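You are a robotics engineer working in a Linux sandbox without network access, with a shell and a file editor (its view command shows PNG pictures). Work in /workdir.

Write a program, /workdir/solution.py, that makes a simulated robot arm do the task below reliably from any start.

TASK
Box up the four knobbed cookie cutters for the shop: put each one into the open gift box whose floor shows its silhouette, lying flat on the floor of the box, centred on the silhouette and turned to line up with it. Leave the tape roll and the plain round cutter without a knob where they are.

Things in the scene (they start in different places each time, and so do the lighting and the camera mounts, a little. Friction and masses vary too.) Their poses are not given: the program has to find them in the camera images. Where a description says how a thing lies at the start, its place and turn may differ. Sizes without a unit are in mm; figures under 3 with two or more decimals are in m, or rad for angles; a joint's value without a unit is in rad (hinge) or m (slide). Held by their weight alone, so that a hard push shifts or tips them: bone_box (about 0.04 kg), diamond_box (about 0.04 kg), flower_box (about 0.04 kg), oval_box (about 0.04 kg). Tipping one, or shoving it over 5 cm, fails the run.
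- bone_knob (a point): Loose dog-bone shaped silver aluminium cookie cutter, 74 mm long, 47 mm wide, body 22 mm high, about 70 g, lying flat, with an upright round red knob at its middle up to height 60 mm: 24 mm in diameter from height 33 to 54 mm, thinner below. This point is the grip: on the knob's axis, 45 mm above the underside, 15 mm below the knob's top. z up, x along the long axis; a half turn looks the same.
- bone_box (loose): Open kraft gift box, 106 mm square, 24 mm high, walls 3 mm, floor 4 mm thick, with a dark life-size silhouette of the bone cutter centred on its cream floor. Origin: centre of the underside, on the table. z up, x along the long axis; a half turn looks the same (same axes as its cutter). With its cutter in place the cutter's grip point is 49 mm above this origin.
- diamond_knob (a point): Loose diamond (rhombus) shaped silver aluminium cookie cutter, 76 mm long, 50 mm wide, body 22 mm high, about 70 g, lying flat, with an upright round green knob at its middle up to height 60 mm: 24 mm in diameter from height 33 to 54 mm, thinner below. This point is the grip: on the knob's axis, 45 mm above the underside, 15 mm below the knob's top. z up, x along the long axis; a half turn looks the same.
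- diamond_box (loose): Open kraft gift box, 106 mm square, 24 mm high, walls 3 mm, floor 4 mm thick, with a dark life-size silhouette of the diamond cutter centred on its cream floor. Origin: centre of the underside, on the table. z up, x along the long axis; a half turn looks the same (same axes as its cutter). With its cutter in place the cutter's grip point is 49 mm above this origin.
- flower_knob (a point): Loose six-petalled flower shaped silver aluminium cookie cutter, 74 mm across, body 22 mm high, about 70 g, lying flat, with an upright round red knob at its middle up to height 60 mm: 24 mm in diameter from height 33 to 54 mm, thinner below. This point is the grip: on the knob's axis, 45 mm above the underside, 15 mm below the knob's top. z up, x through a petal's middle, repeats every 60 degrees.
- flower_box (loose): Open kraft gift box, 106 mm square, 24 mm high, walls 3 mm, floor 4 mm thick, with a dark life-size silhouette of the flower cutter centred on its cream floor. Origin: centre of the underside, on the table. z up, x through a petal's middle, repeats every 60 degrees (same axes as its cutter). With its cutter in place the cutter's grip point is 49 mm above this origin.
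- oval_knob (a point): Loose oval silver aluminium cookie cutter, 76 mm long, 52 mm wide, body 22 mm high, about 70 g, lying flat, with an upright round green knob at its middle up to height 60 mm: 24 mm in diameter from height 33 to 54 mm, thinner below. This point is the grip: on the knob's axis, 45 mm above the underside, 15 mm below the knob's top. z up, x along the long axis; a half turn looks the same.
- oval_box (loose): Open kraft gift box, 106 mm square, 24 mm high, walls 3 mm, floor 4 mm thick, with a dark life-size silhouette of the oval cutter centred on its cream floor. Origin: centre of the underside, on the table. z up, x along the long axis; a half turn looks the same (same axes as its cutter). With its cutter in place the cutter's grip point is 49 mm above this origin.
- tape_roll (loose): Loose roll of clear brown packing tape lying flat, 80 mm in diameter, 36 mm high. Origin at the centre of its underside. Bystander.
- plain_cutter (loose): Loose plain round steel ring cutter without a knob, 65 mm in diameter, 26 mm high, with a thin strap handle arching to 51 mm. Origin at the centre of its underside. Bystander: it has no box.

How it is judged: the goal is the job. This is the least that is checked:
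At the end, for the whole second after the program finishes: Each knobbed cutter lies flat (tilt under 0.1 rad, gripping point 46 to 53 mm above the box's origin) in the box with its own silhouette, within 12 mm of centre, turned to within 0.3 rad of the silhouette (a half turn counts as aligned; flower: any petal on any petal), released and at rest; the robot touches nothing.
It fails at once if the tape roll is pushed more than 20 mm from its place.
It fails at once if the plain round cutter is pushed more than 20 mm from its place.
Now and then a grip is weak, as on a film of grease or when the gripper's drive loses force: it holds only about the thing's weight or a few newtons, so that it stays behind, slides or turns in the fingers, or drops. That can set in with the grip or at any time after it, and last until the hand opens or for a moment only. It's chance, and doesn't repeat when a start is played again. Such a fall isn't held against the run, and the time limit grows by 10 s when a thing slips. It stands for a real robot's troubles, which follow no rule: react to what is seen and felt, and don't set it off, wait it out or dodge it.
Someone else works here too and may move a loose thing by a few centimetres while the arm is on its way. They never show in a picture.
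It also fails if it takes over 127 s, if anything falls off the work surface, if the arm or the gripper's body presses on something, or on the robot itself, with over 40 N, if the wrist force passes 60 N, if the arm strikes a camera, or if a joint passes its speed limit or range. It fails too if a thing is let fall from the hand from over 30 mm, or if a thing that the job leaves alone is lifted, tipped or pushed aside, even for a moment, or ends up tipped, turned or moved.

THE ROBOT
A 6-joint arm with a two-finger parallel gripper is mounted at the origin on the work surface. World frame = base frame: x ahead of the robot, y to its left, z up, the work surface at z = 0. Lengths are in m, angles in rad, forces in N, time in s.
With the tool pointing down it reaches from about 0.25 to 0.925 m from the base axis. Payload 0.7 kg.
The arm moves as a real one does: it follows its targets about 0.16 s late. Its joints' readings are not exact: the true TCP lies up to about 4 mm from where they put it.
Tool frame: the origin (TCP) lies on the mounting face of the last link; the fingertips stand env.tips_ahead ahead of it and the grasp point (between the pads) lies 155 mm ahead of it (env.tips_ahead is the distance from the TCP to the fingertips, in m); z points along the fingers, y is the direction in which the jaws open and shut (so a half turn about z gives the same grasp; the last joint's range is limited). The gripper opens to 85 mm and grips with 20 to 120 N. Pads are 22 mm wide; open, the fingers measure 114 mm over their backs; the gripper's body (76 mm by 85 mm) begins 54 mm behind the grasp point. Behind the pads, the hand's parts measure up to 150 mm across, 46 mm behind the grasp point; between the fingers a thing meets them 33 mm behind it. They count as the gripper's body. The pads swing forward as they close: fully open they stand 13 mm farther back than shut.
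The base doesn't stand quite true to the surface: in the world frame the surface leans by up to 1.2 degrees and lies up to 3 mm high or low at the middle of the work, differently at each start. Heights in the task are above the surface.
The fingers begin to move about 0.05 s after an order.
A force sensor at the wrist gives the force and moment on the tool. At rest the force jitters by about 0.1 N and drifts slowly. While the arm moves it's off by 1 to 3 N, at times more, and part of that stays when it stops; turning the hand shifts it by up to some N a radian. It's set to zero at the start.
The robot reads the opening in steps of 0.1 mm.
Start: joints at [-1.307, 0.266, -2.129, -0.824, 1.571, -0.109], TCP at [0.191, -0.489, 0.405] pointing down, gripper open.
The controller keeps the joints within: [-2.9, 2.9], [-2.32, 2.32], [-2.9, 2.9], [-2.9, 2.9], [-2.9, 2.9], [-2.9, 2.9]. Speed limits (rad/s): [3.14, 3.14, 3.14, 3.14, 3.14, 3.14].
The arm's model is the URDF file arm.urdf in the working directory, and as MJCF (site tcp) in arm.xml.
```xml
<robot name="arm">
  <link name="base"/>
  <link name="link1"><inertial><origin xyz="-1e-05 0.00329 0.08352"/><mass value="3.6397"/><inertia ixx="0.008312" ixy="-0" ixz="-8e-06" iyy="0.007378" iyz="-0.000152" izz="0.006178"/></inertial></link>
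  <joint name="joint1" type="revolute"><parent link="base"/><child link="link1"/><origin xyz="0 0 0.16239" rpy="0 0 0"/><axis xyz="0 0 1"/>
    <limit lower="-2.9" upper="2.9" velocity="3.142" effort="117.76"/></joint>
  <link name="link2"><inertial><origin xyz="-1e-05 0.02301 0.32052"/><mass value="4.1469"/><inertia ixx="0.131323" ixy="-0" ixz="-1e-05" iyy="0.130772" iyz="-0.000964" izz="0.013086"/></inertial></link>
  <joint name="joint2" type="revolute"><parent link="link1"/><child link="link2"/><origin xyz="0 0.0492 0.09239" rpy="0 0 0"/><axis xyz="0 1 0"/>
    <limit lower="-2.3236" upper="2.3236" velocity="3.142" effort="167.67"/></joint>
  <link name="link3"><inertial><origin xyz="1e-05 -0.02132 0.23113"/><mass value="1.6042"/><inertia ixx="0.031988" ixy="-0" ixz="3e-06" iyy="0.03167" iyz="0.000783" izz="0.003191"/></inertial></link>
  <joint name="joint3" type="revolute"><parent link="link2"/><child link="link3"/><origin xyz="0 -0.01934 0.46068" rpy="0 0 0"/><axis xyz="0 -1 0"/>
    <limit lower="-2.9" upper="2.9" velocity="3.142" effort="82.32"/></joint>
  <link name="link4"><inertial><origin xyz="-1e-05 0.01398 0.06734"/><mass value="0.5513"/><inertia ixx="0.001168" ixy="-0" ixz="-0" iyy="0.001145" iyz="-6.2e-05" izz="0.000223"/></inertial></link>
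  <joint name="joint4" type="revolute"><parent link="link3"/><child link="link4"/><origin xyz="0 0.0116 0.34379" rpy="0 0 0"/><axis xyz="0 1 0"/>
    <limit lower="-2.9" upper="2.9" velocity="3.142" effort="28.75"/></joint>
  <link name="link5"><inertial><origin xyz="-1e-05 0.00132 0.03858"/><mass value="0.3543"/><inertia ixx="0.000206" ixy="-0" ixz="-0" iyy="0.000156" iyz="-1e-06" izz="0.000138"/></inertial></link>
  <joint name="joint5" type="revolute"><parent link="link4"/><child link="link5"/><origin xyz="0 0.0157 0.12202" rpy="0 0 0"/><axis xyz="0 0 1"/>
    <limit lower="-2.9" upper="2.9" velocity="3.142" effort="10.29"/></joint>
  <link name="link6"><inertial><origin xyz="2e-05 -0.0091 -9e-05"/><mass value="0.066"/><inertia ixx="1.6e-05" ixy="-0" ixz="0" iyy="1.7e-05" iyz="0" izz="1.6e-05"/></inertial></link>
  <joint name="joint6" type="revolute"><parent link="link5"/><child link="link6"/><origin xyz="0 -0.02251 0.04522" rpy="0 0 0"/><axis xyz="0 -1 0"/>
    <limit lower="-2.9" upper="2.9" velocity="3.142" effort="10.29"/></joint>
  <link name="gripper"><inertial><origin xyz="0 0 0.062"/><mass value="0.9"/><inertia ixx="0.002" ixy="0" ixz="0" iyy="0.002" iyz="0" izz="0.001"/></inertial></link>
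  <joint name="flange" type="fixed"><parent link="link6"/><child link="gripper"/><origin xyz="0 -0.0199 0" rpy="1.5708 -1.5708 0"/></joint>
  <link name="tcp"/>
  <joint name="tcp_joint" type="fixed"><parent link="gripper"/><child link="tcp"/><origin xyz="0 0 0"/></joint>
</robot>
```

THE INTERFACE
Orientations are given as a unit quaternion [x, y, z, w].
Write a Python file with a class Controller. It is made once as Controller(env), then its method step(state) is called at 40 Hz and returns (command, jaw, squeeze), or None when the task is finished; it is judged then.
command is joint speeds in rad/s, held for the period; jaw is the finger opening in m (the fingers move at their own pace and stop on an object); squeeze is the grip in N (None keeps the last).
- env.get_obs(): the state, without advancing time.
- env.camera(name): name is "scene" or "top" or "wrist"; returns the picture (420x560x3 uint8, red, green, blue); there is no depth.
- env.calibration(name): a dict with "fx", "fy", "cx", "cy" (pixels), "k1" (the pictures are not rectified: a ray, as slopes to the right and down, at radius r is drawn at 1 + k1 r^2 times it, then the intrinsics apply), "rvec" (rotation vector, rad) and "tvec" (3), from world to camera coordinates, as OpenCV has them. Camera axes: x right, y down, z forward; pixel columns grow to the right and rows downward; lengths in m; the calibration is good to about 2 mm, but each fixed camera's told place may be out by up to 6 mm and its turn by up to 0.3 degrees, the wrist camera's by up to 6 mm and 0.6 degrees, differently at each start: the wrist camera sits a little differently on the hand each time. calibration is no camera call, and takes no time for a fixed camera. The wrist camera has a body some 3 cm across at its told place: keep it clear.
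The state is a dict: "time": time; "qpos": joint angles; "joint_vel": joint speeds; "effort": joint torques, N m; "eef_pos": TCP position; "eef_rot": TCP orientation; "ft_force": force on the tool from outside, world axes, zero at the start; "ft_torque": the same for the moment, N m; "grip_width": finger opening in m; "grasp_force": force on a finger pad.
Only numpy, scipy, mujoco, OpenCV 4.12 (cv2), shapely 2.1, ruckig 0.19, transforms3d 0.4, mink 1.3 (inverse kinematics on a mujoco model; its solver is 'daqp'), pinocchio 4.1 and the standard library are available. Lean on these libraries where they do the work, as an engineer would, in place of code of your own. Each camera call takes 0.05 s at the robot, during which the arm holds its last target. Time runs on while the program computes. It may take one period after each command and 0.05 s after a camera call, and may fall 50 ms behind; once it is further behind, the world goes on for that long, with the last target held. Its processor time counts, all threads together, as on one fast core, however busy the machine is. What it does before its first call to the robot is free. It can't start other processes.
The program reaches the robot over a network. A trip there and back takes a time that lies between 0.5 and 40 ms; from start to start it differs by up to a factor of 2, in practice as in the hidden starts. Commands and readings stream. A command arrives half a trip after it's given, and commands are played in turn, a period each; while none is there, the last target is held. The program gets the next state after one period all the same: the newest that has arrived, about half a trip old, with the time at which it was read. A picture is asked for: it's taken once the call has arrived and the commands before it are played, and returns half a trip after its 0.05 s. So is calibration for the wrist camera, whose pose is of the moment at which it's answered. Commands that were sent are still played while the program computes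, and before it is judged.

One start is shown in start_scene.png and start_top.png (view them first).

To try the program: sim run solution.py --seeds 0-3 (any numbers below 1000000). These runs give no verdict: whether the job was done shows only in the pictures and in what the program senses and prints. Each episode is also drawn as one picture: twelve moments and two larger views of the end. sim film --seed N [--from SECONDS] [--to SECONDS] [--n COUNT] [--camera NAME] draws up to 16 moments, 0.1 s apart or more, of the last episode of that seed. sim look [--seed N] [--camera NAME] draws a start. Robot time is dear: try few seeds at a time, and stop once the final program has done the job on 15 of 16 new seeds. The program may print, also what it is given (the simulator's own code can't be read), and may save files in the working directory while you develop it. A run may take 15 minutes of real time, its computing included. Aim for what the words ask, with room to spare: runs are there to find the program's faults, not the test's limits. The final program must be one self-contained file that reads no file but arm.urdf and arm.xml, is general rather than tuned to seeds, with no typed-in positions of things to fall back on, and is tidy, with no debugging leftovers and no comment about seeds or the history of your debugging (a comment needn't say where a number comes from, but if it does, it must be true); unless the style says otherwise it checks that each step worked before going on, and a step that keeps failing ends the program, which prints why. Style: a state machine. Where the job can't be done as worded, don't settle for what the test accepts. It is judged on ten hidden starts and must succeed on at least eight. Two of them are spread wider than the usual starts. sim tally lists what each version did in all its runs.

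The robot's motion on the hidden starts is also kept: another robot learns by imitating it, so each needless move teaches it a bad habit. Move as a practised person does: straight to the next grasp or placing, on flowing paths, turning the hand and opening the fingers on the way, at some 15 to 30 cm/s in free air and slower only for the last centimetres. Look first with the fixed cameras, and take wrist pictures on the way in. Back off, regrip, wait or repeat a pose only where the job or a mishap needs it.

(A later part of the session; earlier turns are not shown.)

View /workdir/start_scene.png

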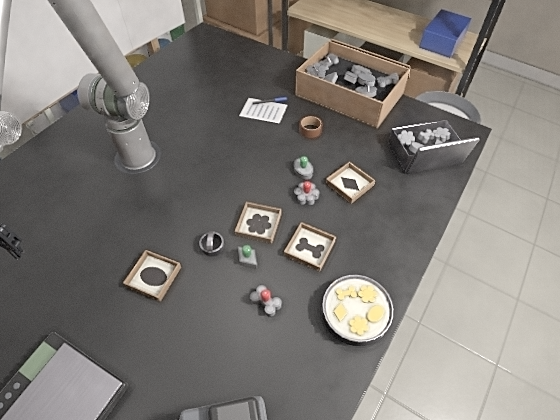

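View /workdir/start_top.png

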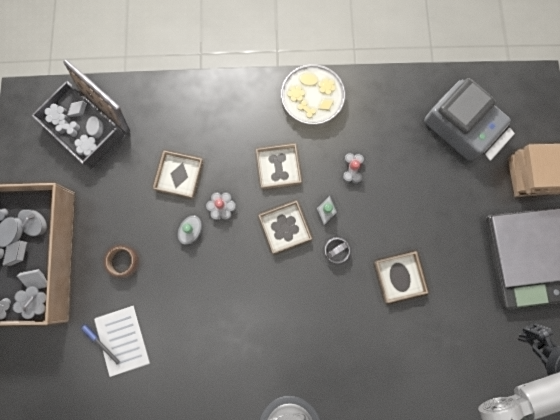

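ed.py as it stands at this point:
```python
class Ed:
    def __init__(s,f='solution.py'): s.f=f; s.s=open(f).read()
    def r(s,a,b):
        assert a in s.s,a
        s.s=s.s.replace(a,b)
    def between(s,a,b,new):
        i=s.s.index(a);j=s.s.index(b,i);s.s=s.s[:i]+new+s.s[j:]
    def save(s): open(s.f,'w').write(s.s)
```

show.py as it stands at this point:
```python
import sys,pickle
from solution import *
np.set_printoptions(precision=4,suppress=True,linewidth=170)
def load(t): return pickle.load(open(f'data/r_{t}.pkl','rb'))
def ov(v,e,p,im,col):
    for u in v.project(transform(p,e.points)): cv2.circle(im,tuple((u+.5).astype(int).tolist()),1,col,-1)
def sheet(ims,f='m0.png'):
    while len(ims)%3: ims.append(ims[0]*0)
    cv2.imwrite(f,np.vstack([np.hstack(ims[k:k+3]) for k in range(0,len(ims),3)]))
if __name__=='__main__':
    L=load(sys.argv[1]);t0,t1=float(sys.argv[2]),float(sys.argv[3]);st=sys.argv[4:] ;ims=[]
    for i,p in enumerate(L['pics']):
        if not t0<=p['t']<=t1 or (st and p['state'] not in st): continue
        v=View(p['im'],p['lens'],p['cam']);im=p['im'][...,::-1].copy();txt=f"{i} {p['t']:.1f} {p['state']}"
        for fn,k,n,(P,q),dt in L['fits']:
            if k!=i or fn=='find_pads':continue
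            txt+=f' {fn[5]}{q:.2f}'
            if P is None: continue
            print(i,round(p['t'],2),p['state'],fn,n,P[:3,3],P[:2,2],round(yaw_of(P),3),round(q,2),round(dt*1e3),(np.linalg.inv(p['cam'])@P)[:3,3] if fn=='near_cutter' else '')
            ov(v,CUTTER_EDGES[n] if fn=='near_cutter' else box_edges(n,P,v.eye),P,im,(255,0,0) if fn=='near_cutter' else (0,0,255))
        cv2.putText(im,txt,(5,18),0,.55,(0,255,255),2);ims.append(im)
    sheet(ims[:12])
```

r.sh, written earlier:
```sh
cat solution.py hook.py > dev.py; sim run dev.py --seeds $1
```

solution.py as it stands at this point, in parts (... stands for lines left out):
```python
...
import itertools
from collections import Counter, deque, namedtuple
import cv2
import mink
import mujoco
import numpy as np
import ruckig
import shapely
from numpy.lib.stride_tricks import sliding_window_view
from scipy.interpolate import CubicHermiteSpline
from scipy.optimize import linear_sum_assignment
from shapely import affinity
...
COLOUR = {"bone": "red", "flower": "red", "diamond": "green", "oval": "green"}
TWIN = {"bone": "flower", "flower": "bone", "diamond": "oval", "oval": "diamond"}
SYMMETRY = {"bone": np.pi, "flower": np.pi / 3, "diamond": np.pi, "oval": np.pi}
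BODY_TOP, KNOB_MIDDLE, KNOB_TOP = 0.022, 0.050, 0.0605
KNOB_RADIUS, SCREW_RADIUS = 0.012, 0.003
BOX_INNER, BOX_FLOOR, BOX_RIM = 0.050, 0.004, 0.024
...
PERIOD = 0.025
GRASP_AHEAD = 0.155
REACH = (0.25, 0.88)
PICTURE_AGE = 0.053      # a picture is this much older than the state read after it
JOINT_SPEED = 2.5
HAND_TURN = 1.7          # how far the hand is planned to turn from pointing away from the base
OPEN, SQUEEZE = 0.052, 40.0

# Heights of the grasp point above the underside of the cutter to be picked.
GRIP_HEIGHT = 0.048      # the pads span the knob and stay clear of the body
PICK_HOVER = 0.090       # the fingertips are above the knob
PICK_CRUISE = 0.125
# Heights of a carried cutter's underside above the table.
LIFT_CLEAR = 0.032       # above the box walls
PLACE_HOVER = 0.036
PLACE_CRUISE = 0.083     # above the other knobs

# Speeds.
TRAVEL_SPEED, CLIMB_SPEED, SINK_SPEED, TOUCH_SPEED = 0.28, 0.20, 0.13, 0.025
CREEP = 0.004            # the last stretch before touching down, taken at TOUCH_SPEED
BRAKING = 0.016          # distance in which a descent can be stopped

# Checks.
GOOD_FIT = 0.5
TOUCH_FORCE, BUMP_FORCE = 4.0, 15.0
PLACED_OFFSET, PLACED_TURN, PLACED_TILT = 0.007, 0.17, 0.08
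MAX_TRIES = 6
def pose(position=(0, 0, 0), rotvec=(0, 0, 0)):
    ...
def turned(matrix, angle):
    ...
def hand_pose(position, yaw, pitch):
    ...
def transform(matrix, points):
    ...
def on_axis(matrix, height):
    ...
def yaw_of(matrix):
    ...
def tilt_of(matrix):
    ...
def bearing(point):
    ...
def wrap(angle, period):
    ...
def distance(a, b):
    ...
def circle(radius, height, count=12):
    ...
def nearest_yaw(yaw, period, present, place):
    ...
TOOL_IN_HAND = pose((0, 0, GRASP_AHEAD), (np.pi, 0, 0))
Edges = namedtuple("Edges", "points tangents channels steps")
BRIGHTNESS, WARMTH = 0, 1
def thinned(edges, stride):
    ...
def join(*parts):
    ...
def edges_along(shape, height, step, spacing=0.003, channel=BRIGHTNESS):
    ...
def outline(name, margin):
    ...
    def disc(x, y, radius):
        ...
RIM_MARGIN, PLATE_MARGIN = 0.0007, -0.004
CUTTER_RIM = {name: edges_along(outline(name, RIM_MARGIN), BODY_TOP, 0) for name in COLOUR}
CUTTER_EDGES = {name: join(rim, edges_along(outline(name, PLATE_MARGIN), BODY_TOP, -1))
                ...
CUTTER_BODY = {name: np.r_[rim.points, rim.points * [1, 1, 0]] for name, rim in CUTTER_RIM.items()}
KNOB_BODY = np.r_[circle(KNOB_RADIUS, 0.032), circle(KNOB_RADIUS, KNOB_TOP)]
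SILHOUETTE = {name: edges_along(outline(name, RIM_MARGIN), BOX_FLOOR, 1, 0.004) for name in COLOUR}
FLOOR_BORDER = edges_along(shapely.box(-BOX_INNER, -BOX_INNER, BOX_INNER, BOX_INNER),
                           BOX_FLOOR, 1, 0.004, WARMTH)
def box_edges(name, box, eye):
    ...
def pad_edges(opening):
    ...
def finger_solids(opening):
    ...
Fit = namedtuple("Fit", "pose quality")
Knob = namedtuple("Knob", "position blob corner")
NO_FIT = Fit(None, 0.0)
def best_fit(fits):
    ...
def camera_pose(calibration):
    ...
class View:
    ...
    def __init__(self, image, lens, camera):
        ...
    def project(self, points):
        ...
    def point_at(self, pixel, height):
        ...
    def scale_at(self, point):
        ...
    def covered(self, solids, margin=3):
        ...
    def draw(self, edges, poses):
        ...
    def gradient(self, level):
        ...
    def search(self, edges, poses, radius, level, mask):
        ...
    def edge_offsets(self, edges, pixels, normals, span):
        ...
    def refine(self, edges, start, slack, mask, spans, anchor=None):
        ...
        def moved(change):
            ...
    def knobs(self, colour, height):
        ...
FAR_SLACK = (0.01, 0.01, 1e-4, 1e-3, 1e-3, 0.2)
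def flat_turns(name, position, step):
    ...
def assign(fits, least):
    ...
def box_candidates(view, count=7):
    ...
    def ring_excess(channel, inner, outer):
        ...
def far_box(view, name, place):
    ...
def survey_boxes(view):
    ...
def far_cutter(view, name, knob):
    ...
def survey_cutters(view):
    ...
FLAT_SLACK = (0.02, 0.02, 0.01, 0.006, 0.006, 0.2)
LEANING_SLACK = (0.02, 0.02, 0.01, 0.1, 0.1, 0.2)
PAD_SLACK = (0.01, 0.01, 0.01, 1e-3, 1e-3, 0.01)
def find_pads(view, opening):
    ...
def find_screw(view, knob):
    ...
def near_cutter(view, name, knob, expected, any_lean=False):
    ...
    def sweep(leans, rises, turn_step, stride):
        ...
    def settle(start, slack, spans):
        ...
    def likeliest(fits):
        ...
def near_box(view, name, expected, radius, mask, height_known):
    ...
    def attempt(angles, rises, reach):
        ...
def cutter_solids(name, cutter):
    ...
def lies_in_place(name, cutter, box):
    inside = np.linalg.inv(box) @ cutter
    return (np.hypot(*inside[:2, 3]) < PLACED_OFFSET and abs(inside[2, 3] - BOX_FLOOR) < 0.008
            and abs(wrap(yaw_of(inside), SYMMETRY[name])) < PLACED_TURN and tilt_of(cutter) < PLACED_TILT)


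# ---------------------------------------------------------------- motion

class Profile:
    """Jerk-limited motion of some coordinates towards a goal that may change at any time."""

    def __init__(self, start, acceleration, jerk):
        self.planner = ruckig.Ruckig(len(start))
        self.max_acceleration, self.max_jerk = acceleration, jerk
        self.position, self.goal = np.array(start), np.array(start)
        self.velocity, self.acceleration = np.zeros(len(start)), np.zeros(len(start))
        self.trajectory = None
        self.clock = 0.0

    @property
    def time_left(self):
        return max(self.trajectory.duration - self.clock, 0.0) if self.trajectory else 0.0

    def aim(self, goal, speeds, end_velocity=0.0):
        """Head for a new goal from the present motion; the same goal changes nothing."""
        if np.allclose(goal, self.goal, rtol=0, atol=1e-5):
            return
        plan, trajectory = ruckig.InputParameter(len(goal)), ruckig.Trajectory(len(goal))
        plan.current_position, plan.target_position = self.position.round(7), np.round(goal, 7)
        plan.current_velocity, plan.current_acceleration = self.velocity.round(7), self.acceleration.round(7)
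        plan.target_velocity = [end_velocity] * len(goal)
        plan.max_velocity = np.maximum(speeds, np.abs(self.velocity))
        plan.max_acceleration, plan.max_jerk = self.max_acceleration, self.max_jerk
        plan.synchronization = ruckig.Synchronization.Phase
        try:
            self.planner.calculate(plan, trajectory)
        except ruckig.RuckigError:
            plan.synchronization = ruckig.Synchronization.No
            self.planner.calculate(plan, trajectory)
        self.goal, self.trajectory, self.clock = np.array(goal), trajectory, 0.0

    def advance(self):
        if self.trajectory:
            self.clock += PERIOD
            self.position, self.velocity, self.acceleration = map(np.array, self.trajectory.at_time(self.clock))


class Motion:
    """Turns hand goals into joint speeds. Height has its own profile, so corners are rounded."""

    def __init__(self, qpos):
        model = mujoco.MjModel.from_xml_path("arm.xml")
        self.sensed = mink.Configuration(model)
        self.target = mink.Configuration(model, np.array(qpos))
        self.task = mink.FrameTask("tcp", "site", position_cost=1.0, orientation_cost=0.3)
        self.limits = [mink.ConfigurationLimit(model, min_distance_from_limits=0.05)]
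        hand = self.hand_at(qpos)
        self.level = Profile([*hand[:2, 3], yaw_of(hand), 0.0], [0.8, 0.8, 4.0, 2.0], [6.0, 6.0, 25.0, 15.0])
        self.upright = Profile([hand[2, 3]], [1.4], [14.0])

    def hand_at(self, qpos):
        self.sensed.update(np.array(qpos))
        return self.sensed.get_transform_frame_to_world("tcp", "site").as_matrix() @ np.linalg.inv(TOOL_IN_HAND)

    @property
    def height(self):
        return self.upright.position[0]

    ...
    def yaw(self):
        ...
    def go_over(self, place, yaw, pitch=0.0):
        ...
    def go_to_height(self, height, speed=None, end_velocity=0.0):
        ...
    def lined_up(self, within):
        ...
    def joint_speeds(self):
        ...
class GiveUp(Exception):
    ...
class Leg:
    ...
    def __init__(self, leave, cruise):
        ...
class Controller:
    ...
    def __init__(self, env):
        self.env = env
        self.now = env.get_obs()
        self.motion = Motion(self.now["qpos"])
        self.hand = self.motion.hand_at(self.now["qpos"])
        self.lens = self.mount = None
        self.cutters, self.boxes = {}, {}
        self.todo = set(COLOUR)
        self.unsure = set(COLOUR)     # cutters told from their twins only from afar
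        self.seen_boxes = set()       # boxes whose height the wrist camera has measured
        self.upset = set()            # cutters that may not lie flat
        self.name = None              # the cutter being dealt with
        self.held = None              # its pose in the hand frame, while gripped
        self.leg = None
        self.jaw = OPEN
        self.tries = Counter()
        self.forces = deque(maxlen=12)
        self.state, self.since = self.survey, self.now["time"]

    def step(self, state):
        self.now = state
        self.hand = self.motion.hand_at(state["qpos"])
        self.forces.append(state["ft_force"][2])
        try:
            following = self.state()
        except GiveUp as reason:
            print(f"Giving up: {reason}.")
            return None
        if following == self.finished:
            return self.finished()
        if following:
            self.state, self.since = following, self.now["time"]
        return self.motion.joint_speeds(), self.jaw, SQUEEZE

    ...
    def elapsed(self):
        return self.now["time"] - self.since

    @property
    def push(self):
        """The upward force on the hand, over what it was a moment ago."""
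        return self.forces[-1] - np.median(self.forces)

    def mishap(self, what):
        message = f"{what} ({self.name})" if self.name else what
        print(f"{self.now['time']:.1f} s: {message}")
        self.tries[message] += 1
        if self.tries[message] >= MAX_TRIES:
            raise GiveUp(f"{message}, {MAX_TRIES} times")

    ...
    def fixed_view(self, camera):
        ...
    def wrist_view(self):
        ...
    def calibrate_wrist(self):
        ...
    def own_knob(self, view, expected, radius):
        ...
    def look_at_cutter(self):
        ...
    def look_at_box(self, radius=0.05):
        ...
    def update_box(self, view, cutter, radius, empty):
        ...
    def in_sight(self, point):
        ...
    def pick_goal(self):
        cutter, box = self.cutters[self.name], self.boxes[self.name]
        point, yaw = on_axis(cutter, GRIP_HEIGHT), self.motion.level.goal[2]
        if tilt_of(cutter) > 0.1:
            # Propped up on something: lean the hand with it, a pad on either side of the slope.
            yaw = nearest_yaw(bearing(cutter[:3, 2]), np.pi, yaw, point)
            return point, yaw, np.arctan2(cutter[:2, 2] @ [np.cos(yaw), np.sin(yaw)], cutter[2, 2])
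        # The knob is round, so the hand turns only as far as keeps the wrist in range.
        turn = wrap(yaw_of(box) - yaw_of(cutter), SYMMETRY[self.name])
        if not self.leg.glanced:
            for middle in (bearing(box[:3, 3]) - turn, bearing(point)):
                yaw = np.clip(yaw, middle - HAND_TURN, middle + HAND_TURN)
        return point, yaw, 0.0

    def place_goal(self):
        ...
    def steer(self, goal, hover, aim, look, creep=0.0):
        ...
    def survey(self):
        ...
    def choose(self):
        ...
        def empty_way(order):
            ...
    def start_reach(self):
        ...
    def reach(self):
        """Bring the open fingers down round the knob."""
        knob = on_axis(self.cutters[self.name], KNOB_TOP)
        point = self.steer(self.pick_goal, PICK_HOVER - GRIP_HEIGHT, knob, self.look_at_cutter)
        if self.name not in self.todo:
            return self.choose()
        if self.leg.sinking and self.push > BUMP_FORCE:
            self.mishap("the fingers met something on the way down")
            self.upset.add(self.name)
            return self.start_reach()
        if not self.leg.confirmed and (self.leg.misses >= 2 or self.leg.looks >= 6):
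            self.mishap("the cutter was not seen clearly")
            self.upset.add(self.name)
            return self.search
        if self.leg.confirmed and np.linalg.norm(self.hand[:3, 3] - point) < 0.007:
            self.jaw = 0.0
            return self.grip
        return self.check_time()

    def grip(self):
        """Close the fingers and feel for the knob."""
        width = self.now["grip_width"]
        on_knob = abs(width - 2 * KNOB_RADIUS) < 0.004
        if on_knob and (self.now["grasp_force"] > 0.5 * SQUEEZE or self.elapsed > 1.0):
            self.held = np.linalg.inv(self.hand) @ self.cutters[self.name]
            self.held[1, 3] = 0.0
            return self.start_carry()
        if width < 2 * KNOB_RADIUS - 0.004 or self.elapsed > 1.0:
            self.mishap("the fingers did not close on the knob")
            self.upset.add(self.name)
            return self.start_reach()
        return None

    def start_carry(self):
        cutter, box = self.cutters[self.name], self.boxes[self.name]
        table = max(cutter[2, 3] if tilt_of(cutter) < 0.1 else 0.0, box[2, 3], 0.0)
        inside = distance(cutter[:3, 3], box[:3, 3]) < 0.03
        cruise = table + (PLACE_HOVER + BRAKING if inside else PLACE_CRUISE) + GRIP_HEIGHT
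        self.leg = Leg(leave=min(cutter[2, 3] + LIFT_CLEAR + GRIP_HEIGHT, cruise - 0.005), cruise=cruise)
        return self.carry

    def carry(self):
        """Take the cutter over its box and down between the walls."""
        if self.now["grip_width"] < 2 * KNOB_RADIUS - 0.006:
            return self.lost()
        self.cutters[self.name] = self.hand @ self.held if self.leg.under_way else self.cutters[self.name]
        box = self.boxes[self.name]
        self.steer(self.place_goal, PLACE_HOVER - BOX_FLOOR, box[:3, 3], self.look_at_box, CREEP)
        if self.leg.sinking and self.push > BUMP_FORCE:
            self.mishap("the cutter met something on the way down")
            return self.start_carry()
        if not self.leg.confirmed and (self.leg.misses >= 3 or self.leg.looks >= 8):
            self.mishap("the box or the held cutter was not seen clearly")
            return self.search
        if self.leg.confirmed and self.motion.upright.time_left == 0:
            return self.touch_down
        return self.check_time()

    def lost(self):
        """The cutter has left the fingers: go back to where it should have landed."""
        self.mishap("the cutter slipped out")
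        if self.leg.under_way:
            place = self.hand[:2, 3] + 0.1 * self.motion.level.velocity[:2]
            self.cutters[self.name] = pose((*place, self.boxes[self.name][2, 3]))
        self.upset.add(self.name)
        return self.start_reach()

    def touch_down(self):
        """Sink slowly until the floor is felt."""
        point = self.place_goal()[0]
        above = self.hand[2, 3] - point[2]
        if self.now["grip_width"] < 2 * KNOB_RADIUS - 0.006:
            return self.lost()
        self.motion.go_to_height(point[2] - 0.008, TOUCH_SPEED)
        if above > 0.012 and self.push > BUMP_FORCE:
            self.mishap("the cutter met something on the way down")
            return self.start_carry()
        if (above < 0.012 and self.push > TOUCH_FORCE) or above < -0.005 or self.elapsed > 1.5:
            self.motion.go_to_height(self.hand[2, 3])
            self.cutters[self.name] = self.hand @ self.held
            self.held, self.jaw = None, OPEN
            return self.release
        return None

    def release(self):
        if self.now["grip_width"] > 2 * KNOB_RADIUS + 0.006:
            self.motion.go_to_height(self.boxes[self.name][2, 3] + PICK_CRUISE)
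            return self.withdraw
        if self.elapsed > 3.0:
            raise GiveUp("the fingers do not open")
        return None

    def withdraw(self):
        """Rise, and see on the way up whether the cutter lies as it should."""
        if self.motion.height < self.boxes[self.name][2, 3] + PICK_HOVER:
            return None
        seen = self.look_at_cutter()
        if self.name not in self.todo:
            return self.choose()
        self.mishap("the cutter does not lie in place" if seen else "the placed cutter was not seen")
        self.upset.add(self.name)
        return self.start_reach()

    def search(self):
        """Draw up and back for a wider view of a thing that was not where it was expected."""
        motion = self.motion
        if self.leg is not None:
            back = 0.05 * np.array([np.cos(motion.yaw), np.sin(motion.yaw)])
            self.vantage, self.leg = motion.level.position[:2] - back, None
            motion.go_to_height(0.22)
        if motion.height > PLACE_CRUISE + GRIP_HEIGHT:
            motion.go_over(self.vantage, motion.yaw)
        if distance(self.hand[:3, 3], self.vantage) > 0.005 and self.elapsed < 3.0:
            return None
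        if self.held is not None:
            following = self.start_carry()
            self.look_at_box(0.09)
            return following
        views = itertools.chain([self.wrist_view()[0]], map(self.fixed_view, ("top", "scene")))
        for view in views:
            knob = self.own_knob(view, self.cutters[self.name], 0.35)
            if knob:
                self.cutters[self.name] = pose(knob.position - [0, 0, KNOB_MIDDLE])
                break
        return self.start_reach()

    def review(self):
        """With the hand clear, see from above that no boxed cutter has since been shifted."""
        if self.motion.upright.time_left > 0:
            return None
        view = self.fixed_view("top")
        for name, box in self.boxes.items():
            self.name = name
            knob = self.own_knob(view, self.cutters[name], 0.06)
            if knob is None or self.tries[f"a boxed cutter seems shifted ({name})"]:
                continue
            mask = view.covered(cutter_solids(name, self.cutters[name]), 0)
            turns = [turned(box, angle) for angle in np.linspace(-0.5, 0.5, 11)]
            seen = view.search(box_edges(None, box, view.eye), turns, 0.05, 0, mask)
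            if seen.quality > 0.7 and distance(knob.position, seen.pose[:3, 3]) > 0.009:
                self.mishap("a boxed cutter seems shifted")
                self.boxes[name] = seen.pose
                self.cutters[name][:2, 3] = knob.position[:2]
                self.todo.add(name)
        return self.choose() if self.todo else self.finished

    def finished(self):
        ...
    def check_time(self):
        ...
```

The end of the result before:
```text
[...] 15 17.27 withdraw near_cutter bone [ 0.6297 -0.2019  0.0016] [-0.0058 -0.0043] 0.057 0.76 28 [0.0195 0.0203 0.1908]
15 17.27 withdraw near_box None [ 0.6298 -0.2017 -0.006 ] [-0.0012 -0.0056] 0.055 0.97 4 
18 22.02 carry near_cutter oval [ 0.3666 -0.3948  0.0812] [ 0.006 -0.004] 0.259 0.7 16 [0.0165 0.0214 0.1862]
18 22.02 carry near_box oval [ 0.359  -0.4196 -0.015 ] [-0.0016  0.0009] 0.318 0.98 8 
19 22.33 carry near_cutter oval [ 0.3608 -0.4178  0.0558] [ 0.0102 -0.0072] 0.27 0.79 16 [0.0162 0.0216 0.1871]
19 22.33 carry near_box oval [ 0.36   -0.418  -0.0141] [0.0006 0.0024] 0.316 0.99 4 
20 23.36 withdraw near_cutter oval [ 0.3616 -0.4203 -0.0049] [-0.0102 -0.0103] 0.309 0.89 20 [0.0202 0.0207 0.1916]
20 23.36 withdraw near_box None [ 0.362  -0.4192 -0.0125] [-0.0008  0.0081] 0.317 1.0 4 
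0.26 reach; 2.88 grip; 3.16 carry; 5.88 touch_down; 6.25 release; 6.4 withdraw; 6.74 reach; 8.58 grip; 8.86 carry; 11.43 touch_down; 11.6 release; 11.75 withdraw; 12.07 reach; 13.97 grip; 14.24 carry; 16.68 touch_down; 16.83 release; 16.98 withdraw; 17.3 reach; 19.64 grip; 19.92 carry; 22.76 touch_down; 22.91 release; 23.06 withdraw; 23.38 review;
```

```bash
cd /workdir; python3 - <<'E'
from ed import *
e=Ed()
e.r("CREEP = 0.004 ","CREEP = 0.009 ")
e.r("abs(inside[2, 3] - BOX_FLOOR) < 0.008","abs(inside[2, 3] - BOX_FLOOR) < 0.012")
e.r("""        self.hand = self.motion.hand_at(state["qpos"])
        self.forces""","""        self.hand = self.motion.hand_at(state["qpos"])
        self.forces""")
e.r('''    @property
    def height(self):''','''    def velocity_at(self, qpos, joint_vel):
        return (self.hand_at(qpos + PERIOD * joint_vel) - self.hand_at(qpos))[:3, 3] / PERIOD

    @property
    def height(self):''')
e.between("    def grip(self)","    def start_carry",'''    def grip(self):
        """Close the fingers and feel for the knob."""
        width = self.now["grip_width"]
        on_knob = abs(width - 2 * KNOB_RADIUS) < 0.004
        if on_knob and self.now["grasp_force"] > 0.5 * SQUEEZE:
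            self.held = np.linalg.inv(self.hand) @ self.cutters[self.name]
            self.held[1, 3] = 0.0
            return self.start_carry()
        if on_knob and self.elapsed > 0.7:
            self.mishap("the grip is weak")
            self.jaw = OPEN
            return self.regrip
        if width < 2 * KNOB_RADIUS - 0.004 or self.elapsed > 1.2:
            self.mishap("the fingers did not close on the knob")
            self.upset.add(self.name)
            return self.start_reach()
        return None

    def regrip(self):
        if not self.let_go():
            return None
        self.jaw = 0.0
        return self.grip

''')
e.between("    def lost(self)","    def touch_down",'''    def lost(self):
        """The cutter has left the fingers: go back to where it should have landed."""
        self.mishap("the cutter slipped out")
        cutter = self.cutters[self.name]
        if distance(self.hand[:3, 3], on_axis(cutter, GRIP_HEIGHT)) > 0.01:
            # It flies on with the hand, and may come to lie on the table or on a box wall.
            place = self.hand[:3, 3] + 0.07 * self.motion.velocity_at(self.now["qpos"], self.now["joint_vel"])
            place[2] = self.boxes[self.name][2, 3] + BOX_RIM / 2
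            self.cutters[self.name] = pose(place, (0, 0, yaw_of(self.hand @ self.held)))
        self.upset.add(self.name)
        following = self.start_reach()
        self.leg.next_look = self.now["time"] + 0.3
        return following

''')
e.r("""        self.cutters[self.name] = self.hand @ self.held if self.leg.under_way else self.cutters[self.name]
""","")
e.r("""        cutter, box = self.cutters[self.name], self.boxes[self.name]
        table = max(cutter[2, 3] if tilt_of(cutter) < 0.1 else 0.0, box[2, 3], 0.0)
        inside = distance(cutter[:3, 3], box[:3, 3]) < 0.03
""","""        cutter, box = self.cutters[self.name], self.boxes[self.name]
        table = max(cutter[2, 3] if tilt_of(cutter) < 0.1 else 0.0, box[2, 3], 0.0)
        inside = distance(self.hand[:3, 3], box[:3, 3]) < 0.03
""")
e.r('''        if self.now["grip_width"] < 2 * KNOB_RADIUS - 0.006:
            return self.lost()''','''        if self.hand_empty:
            return self.lost()''')
e.r('''    def mishap(self, what):''','''    @property
    def hand_empty(self):
        return self.now["grip_width"] < 2 * KNOB_RADIUS - 0.006

    def let_go(self):
        """Whether the opening fingers have cleared the knob."""
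        if self.elapsed > 3.0:
            raise GiveUp("the fingers do not open")
        return self.now["grip_width"] > 2 * KNOB_RADIUS + 0.006

    def mishap(self, what):''')
e.between("    def release(self)","    def withdraw",'''    def release(self):
        if not self.let_go():
            return None
        self.motion.go_to_height(max(self.boxes[self.name][2, 3], 0.0) + PICK_CRUISE)
        return self.withdraw

''')
e.r("return self.search\n","return self.start_search()\n")
e.between("    def search(self):","    def review",'''    def start_search(self):
        back = 0.05 * np.array([np.cos(self.motion.yaw), np.sin(self.motion.yaw)])
        self.vantage = self.motion.level.position[:2] - back
        self.motion.go_to_height(SEARCH_HEIGHT)
        return self.search

    def search(self):
        """Draw up and back for a wider view of a thing that was not where it was expected."""
        if self.held is not None and self.hand_empty:
            return self.lost()
        if self.motion.height > PLACE_CRUISE + GRIP_HEIGHT:
            self.motion.go_over(self.vantage, self.motion.yaw)
        if distance(self.hand[:3, 3], self.vantage) > 0.008:
            return self.check_time()
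        if self.held is not None:
            self.look_at_box(0.09)
            return self.start_carry()
        for view in itertools.chain([self.wrist_view()[0]], map(self.fixed_view, ("top", "scene"))):
            knob = self.own_knob(view, self.cutters[self.name], 0.35)
            if knob:
                self.cutters[self.name][:2, 3] = knob.position[:2]
                break
        return self.start_reach()

''')
e.r("PICK_CRUISE = 0.125\n","PICK_CRUISE = 0.125\nSEARCH_HEIGHT = 0.20\n")
e.r("        self.leg = None\n","        self.leg = None\n        self.vantage = None           # where a search looks from\n        self.reviewed = set()         # cutters that the final review has sent the hand back to\n")
e.r('''self.tries[f"a boxed cutter seems shifted ({name})"]''',"name in self.reviewed")
e.r("                self.todo.add(name)","                self.todo.add(name)\n                self.reviewed.add(name)")
e.save()
E
cat > t6.py <<'E'
from show import *
import subprocess,os,time,solution
w=pickle.load(open('data/p0_1080.pkl','rb'));c=w['top'][1]
_a=solution.assign;Q=[]
def a(fits,least):
    T=np.array([[f.quality for f in fits[n]] for n in fits]);r,k=linear_sum_assignment(T,maximize=True);best=T[r,k].sum();m=9
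    for i,j in zip(r,k):
        U=T.copy();U[i,j]=-9;x,y=linear_sum_assignment(U,maximize=True);m=min(m,best-U[x,y].sum())
    Q.append((round(float(T[r,k].min()),2),round(float(m),2),T.shape[1]));return _a(fits,least)
solution.assign=a;ims=[]
for s in range(100,180):
    f=f'data/lt{s}.png'
    if not os.path.exists(f): os.rename(subprocess.check_output(f'sim look --seed {s} --camera top',shell=True).decode().split()[-1],f)
    im=cv2.imread(f);v=View(im[...,::-1],c,camera_pose(c));Q.clear();t=time.process_time();B=survey_boxes(v);C=survey_cutters(v)
    bad=len(B)+len(C)<8 or Q[0][0]<.95 or Q[0][1]<.2 or min(q[1] for q in Q)<.12 or min(q[0] for q in Q)<.55
    if bad or Q[1][2]+Q[2][2]>4:print(s,len(B),len(C),Q,round(time.process_time()-t,2),bad)
    if bad:
        for n,P in B.items(): ov(v,box_edges(n,P,v.eye),P,im,(0,0,255))
        for n,P in C.items(): ov(v,thinned(CUTTER_RIM[n],2),P,im,(255,0,0))
        cv2.putText(im,str(s),(5,18),0,.55,(0,255,255),2);ims.append(im)
if ims: sheet(ims[:12])
E
python3 t6.py; python3 - <<'E'
from show import *
for t,tt,n in(('660e',9.9,'bone'),('c875',1.9,'bone')):
    L=load(t);l=min(L['log'],key=lambda l:abs(l['st']['time']-tt));print(l['name'],l['state'],l['hand'][:3,3],L['pics'][2]['cutters'][n][:3,3])
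E
```

View /workdir/m0.png

```text
151 4 3 [(1.1, 0.59, 7), (0.8, 0.39, 2), (0.84, 0.14, 1)] 0.34 True
flower carry [0.5678 0.129  0.1307] [0.4868 0.2677 0.    ]
flower reach [ 0.4225 -0.216   0.1259] [0.532  0.0254 0.    ]
```

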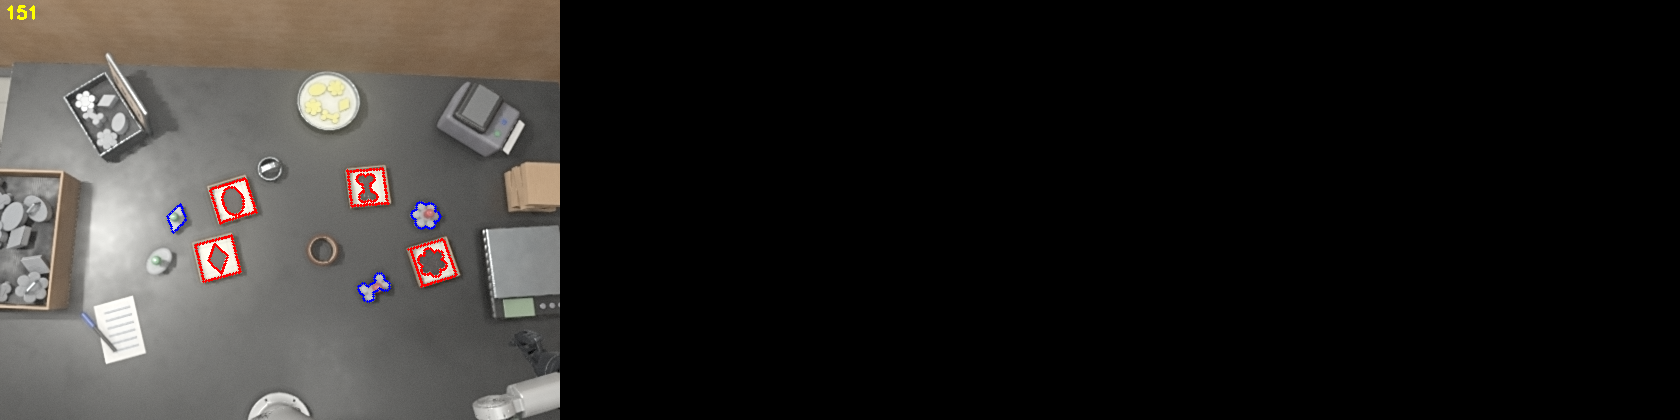

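```bash
cd /workdir; cat > t7.py <<'E'
from show import *
w=pickle.load(open('data/p0_1080.pkl','rb'));c=w['top'][1]
R=[]
for s in range(100,180):
    im=cv2.imread(f'data/lt{s}.png');v=View(im[...,::-1],c,camera_pose(c))
    for col in('red','green'):
        for k in v.knobs(col,.05):
            u=v.project(k.position).round().astype(int);R.append((k.blob.sum()/(np.pi*(.012*v.scale_at(k.position))**2),s,col,cv2.resize(im[u[1]-15:u[1]+15,u[0]-15:u[0]+15],None,fx=6,fy=6,interpolation=0)))
R.sort(key=lambda r:r[0])
for col in('red','green'):print([(round(float(r[0]),2),r[1]) for r in R if r[2]==col][:12],np.median([r[0] for r in R if r[2]==col]))
im=cv2.imread('data/lt151.png');print(im[255:266,156,::-1].tolist())
cv2.imwrite('m0.png',np.hstack([cv2.resize(im[245:275,142:172],None,fx=6,fy=6,interpolation=0)]+[r[3] for r in R[:8]]))
E
python3 t7.py; sh r.sh 151
```

View /workdir/m0.png

```text
[(0.49, 125), (0.57, 149), (0.58, 102), (0.63, 137), (0.64, 147), (0.65, 130), (0.65, 133), (0.65, 126), (0.66, 143), (0.67, 155), (0.72, 160), (0.74, 110)] 1.0652379063801887
[(0.41, 177), (0.41, 151), (0.42, 122), (0.46, 116), (0.48, 126), (0.49, 122), (0.5, 133), (0.51, 138), (0.56, 126), (0.57, 170), (0.59, 138), (0.59, 106)] 0.8559071747926513
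[[193, 207, 194], [158, 179, 160], [167, 193, 169], [181, 210, 183], [195, 226, 198], [201, 232, 204], [171, 202, 174], [163, 193, 166], [144, 170, 147], [137, 157, 139], [176, 188, 176]]
seed 151: ran (24.13 s, 0.12 s of it while the program computed)
  peaks (forces smoothed over 0.04 s; joint_speed as a share of its limit): {'wrist_N': 30.08, 'joint_speed': 0.55}
  printed:
       touch flower above 2.5 push 11.9
       touch bone above 3.4 push 11.3
       touch diamond above 4.2 push 19.4
       touch oval above 2.8 push 10.6
    22.6 s: all four cutters were seen in place.
       bone [0.5 0.9 6. ] yaw -0.020 tilt 0.010
       flower [ 0.7 -0.6  6.1] yaw 0.000 tilt 0.014
       diamond [0.5 1.2 6.7] yaw 0.007 tilt 0.004
       oval [0.2 0.3 6.1] yaw -0.016 tilt 0.004
       minq {'near_cutter': 0.32, 'near_box': 0.88, 'find_pads': 0.82}
       tag 25af
seed 151 drawn, picture: /workdir/pics/film_13_151.png
1 run
```

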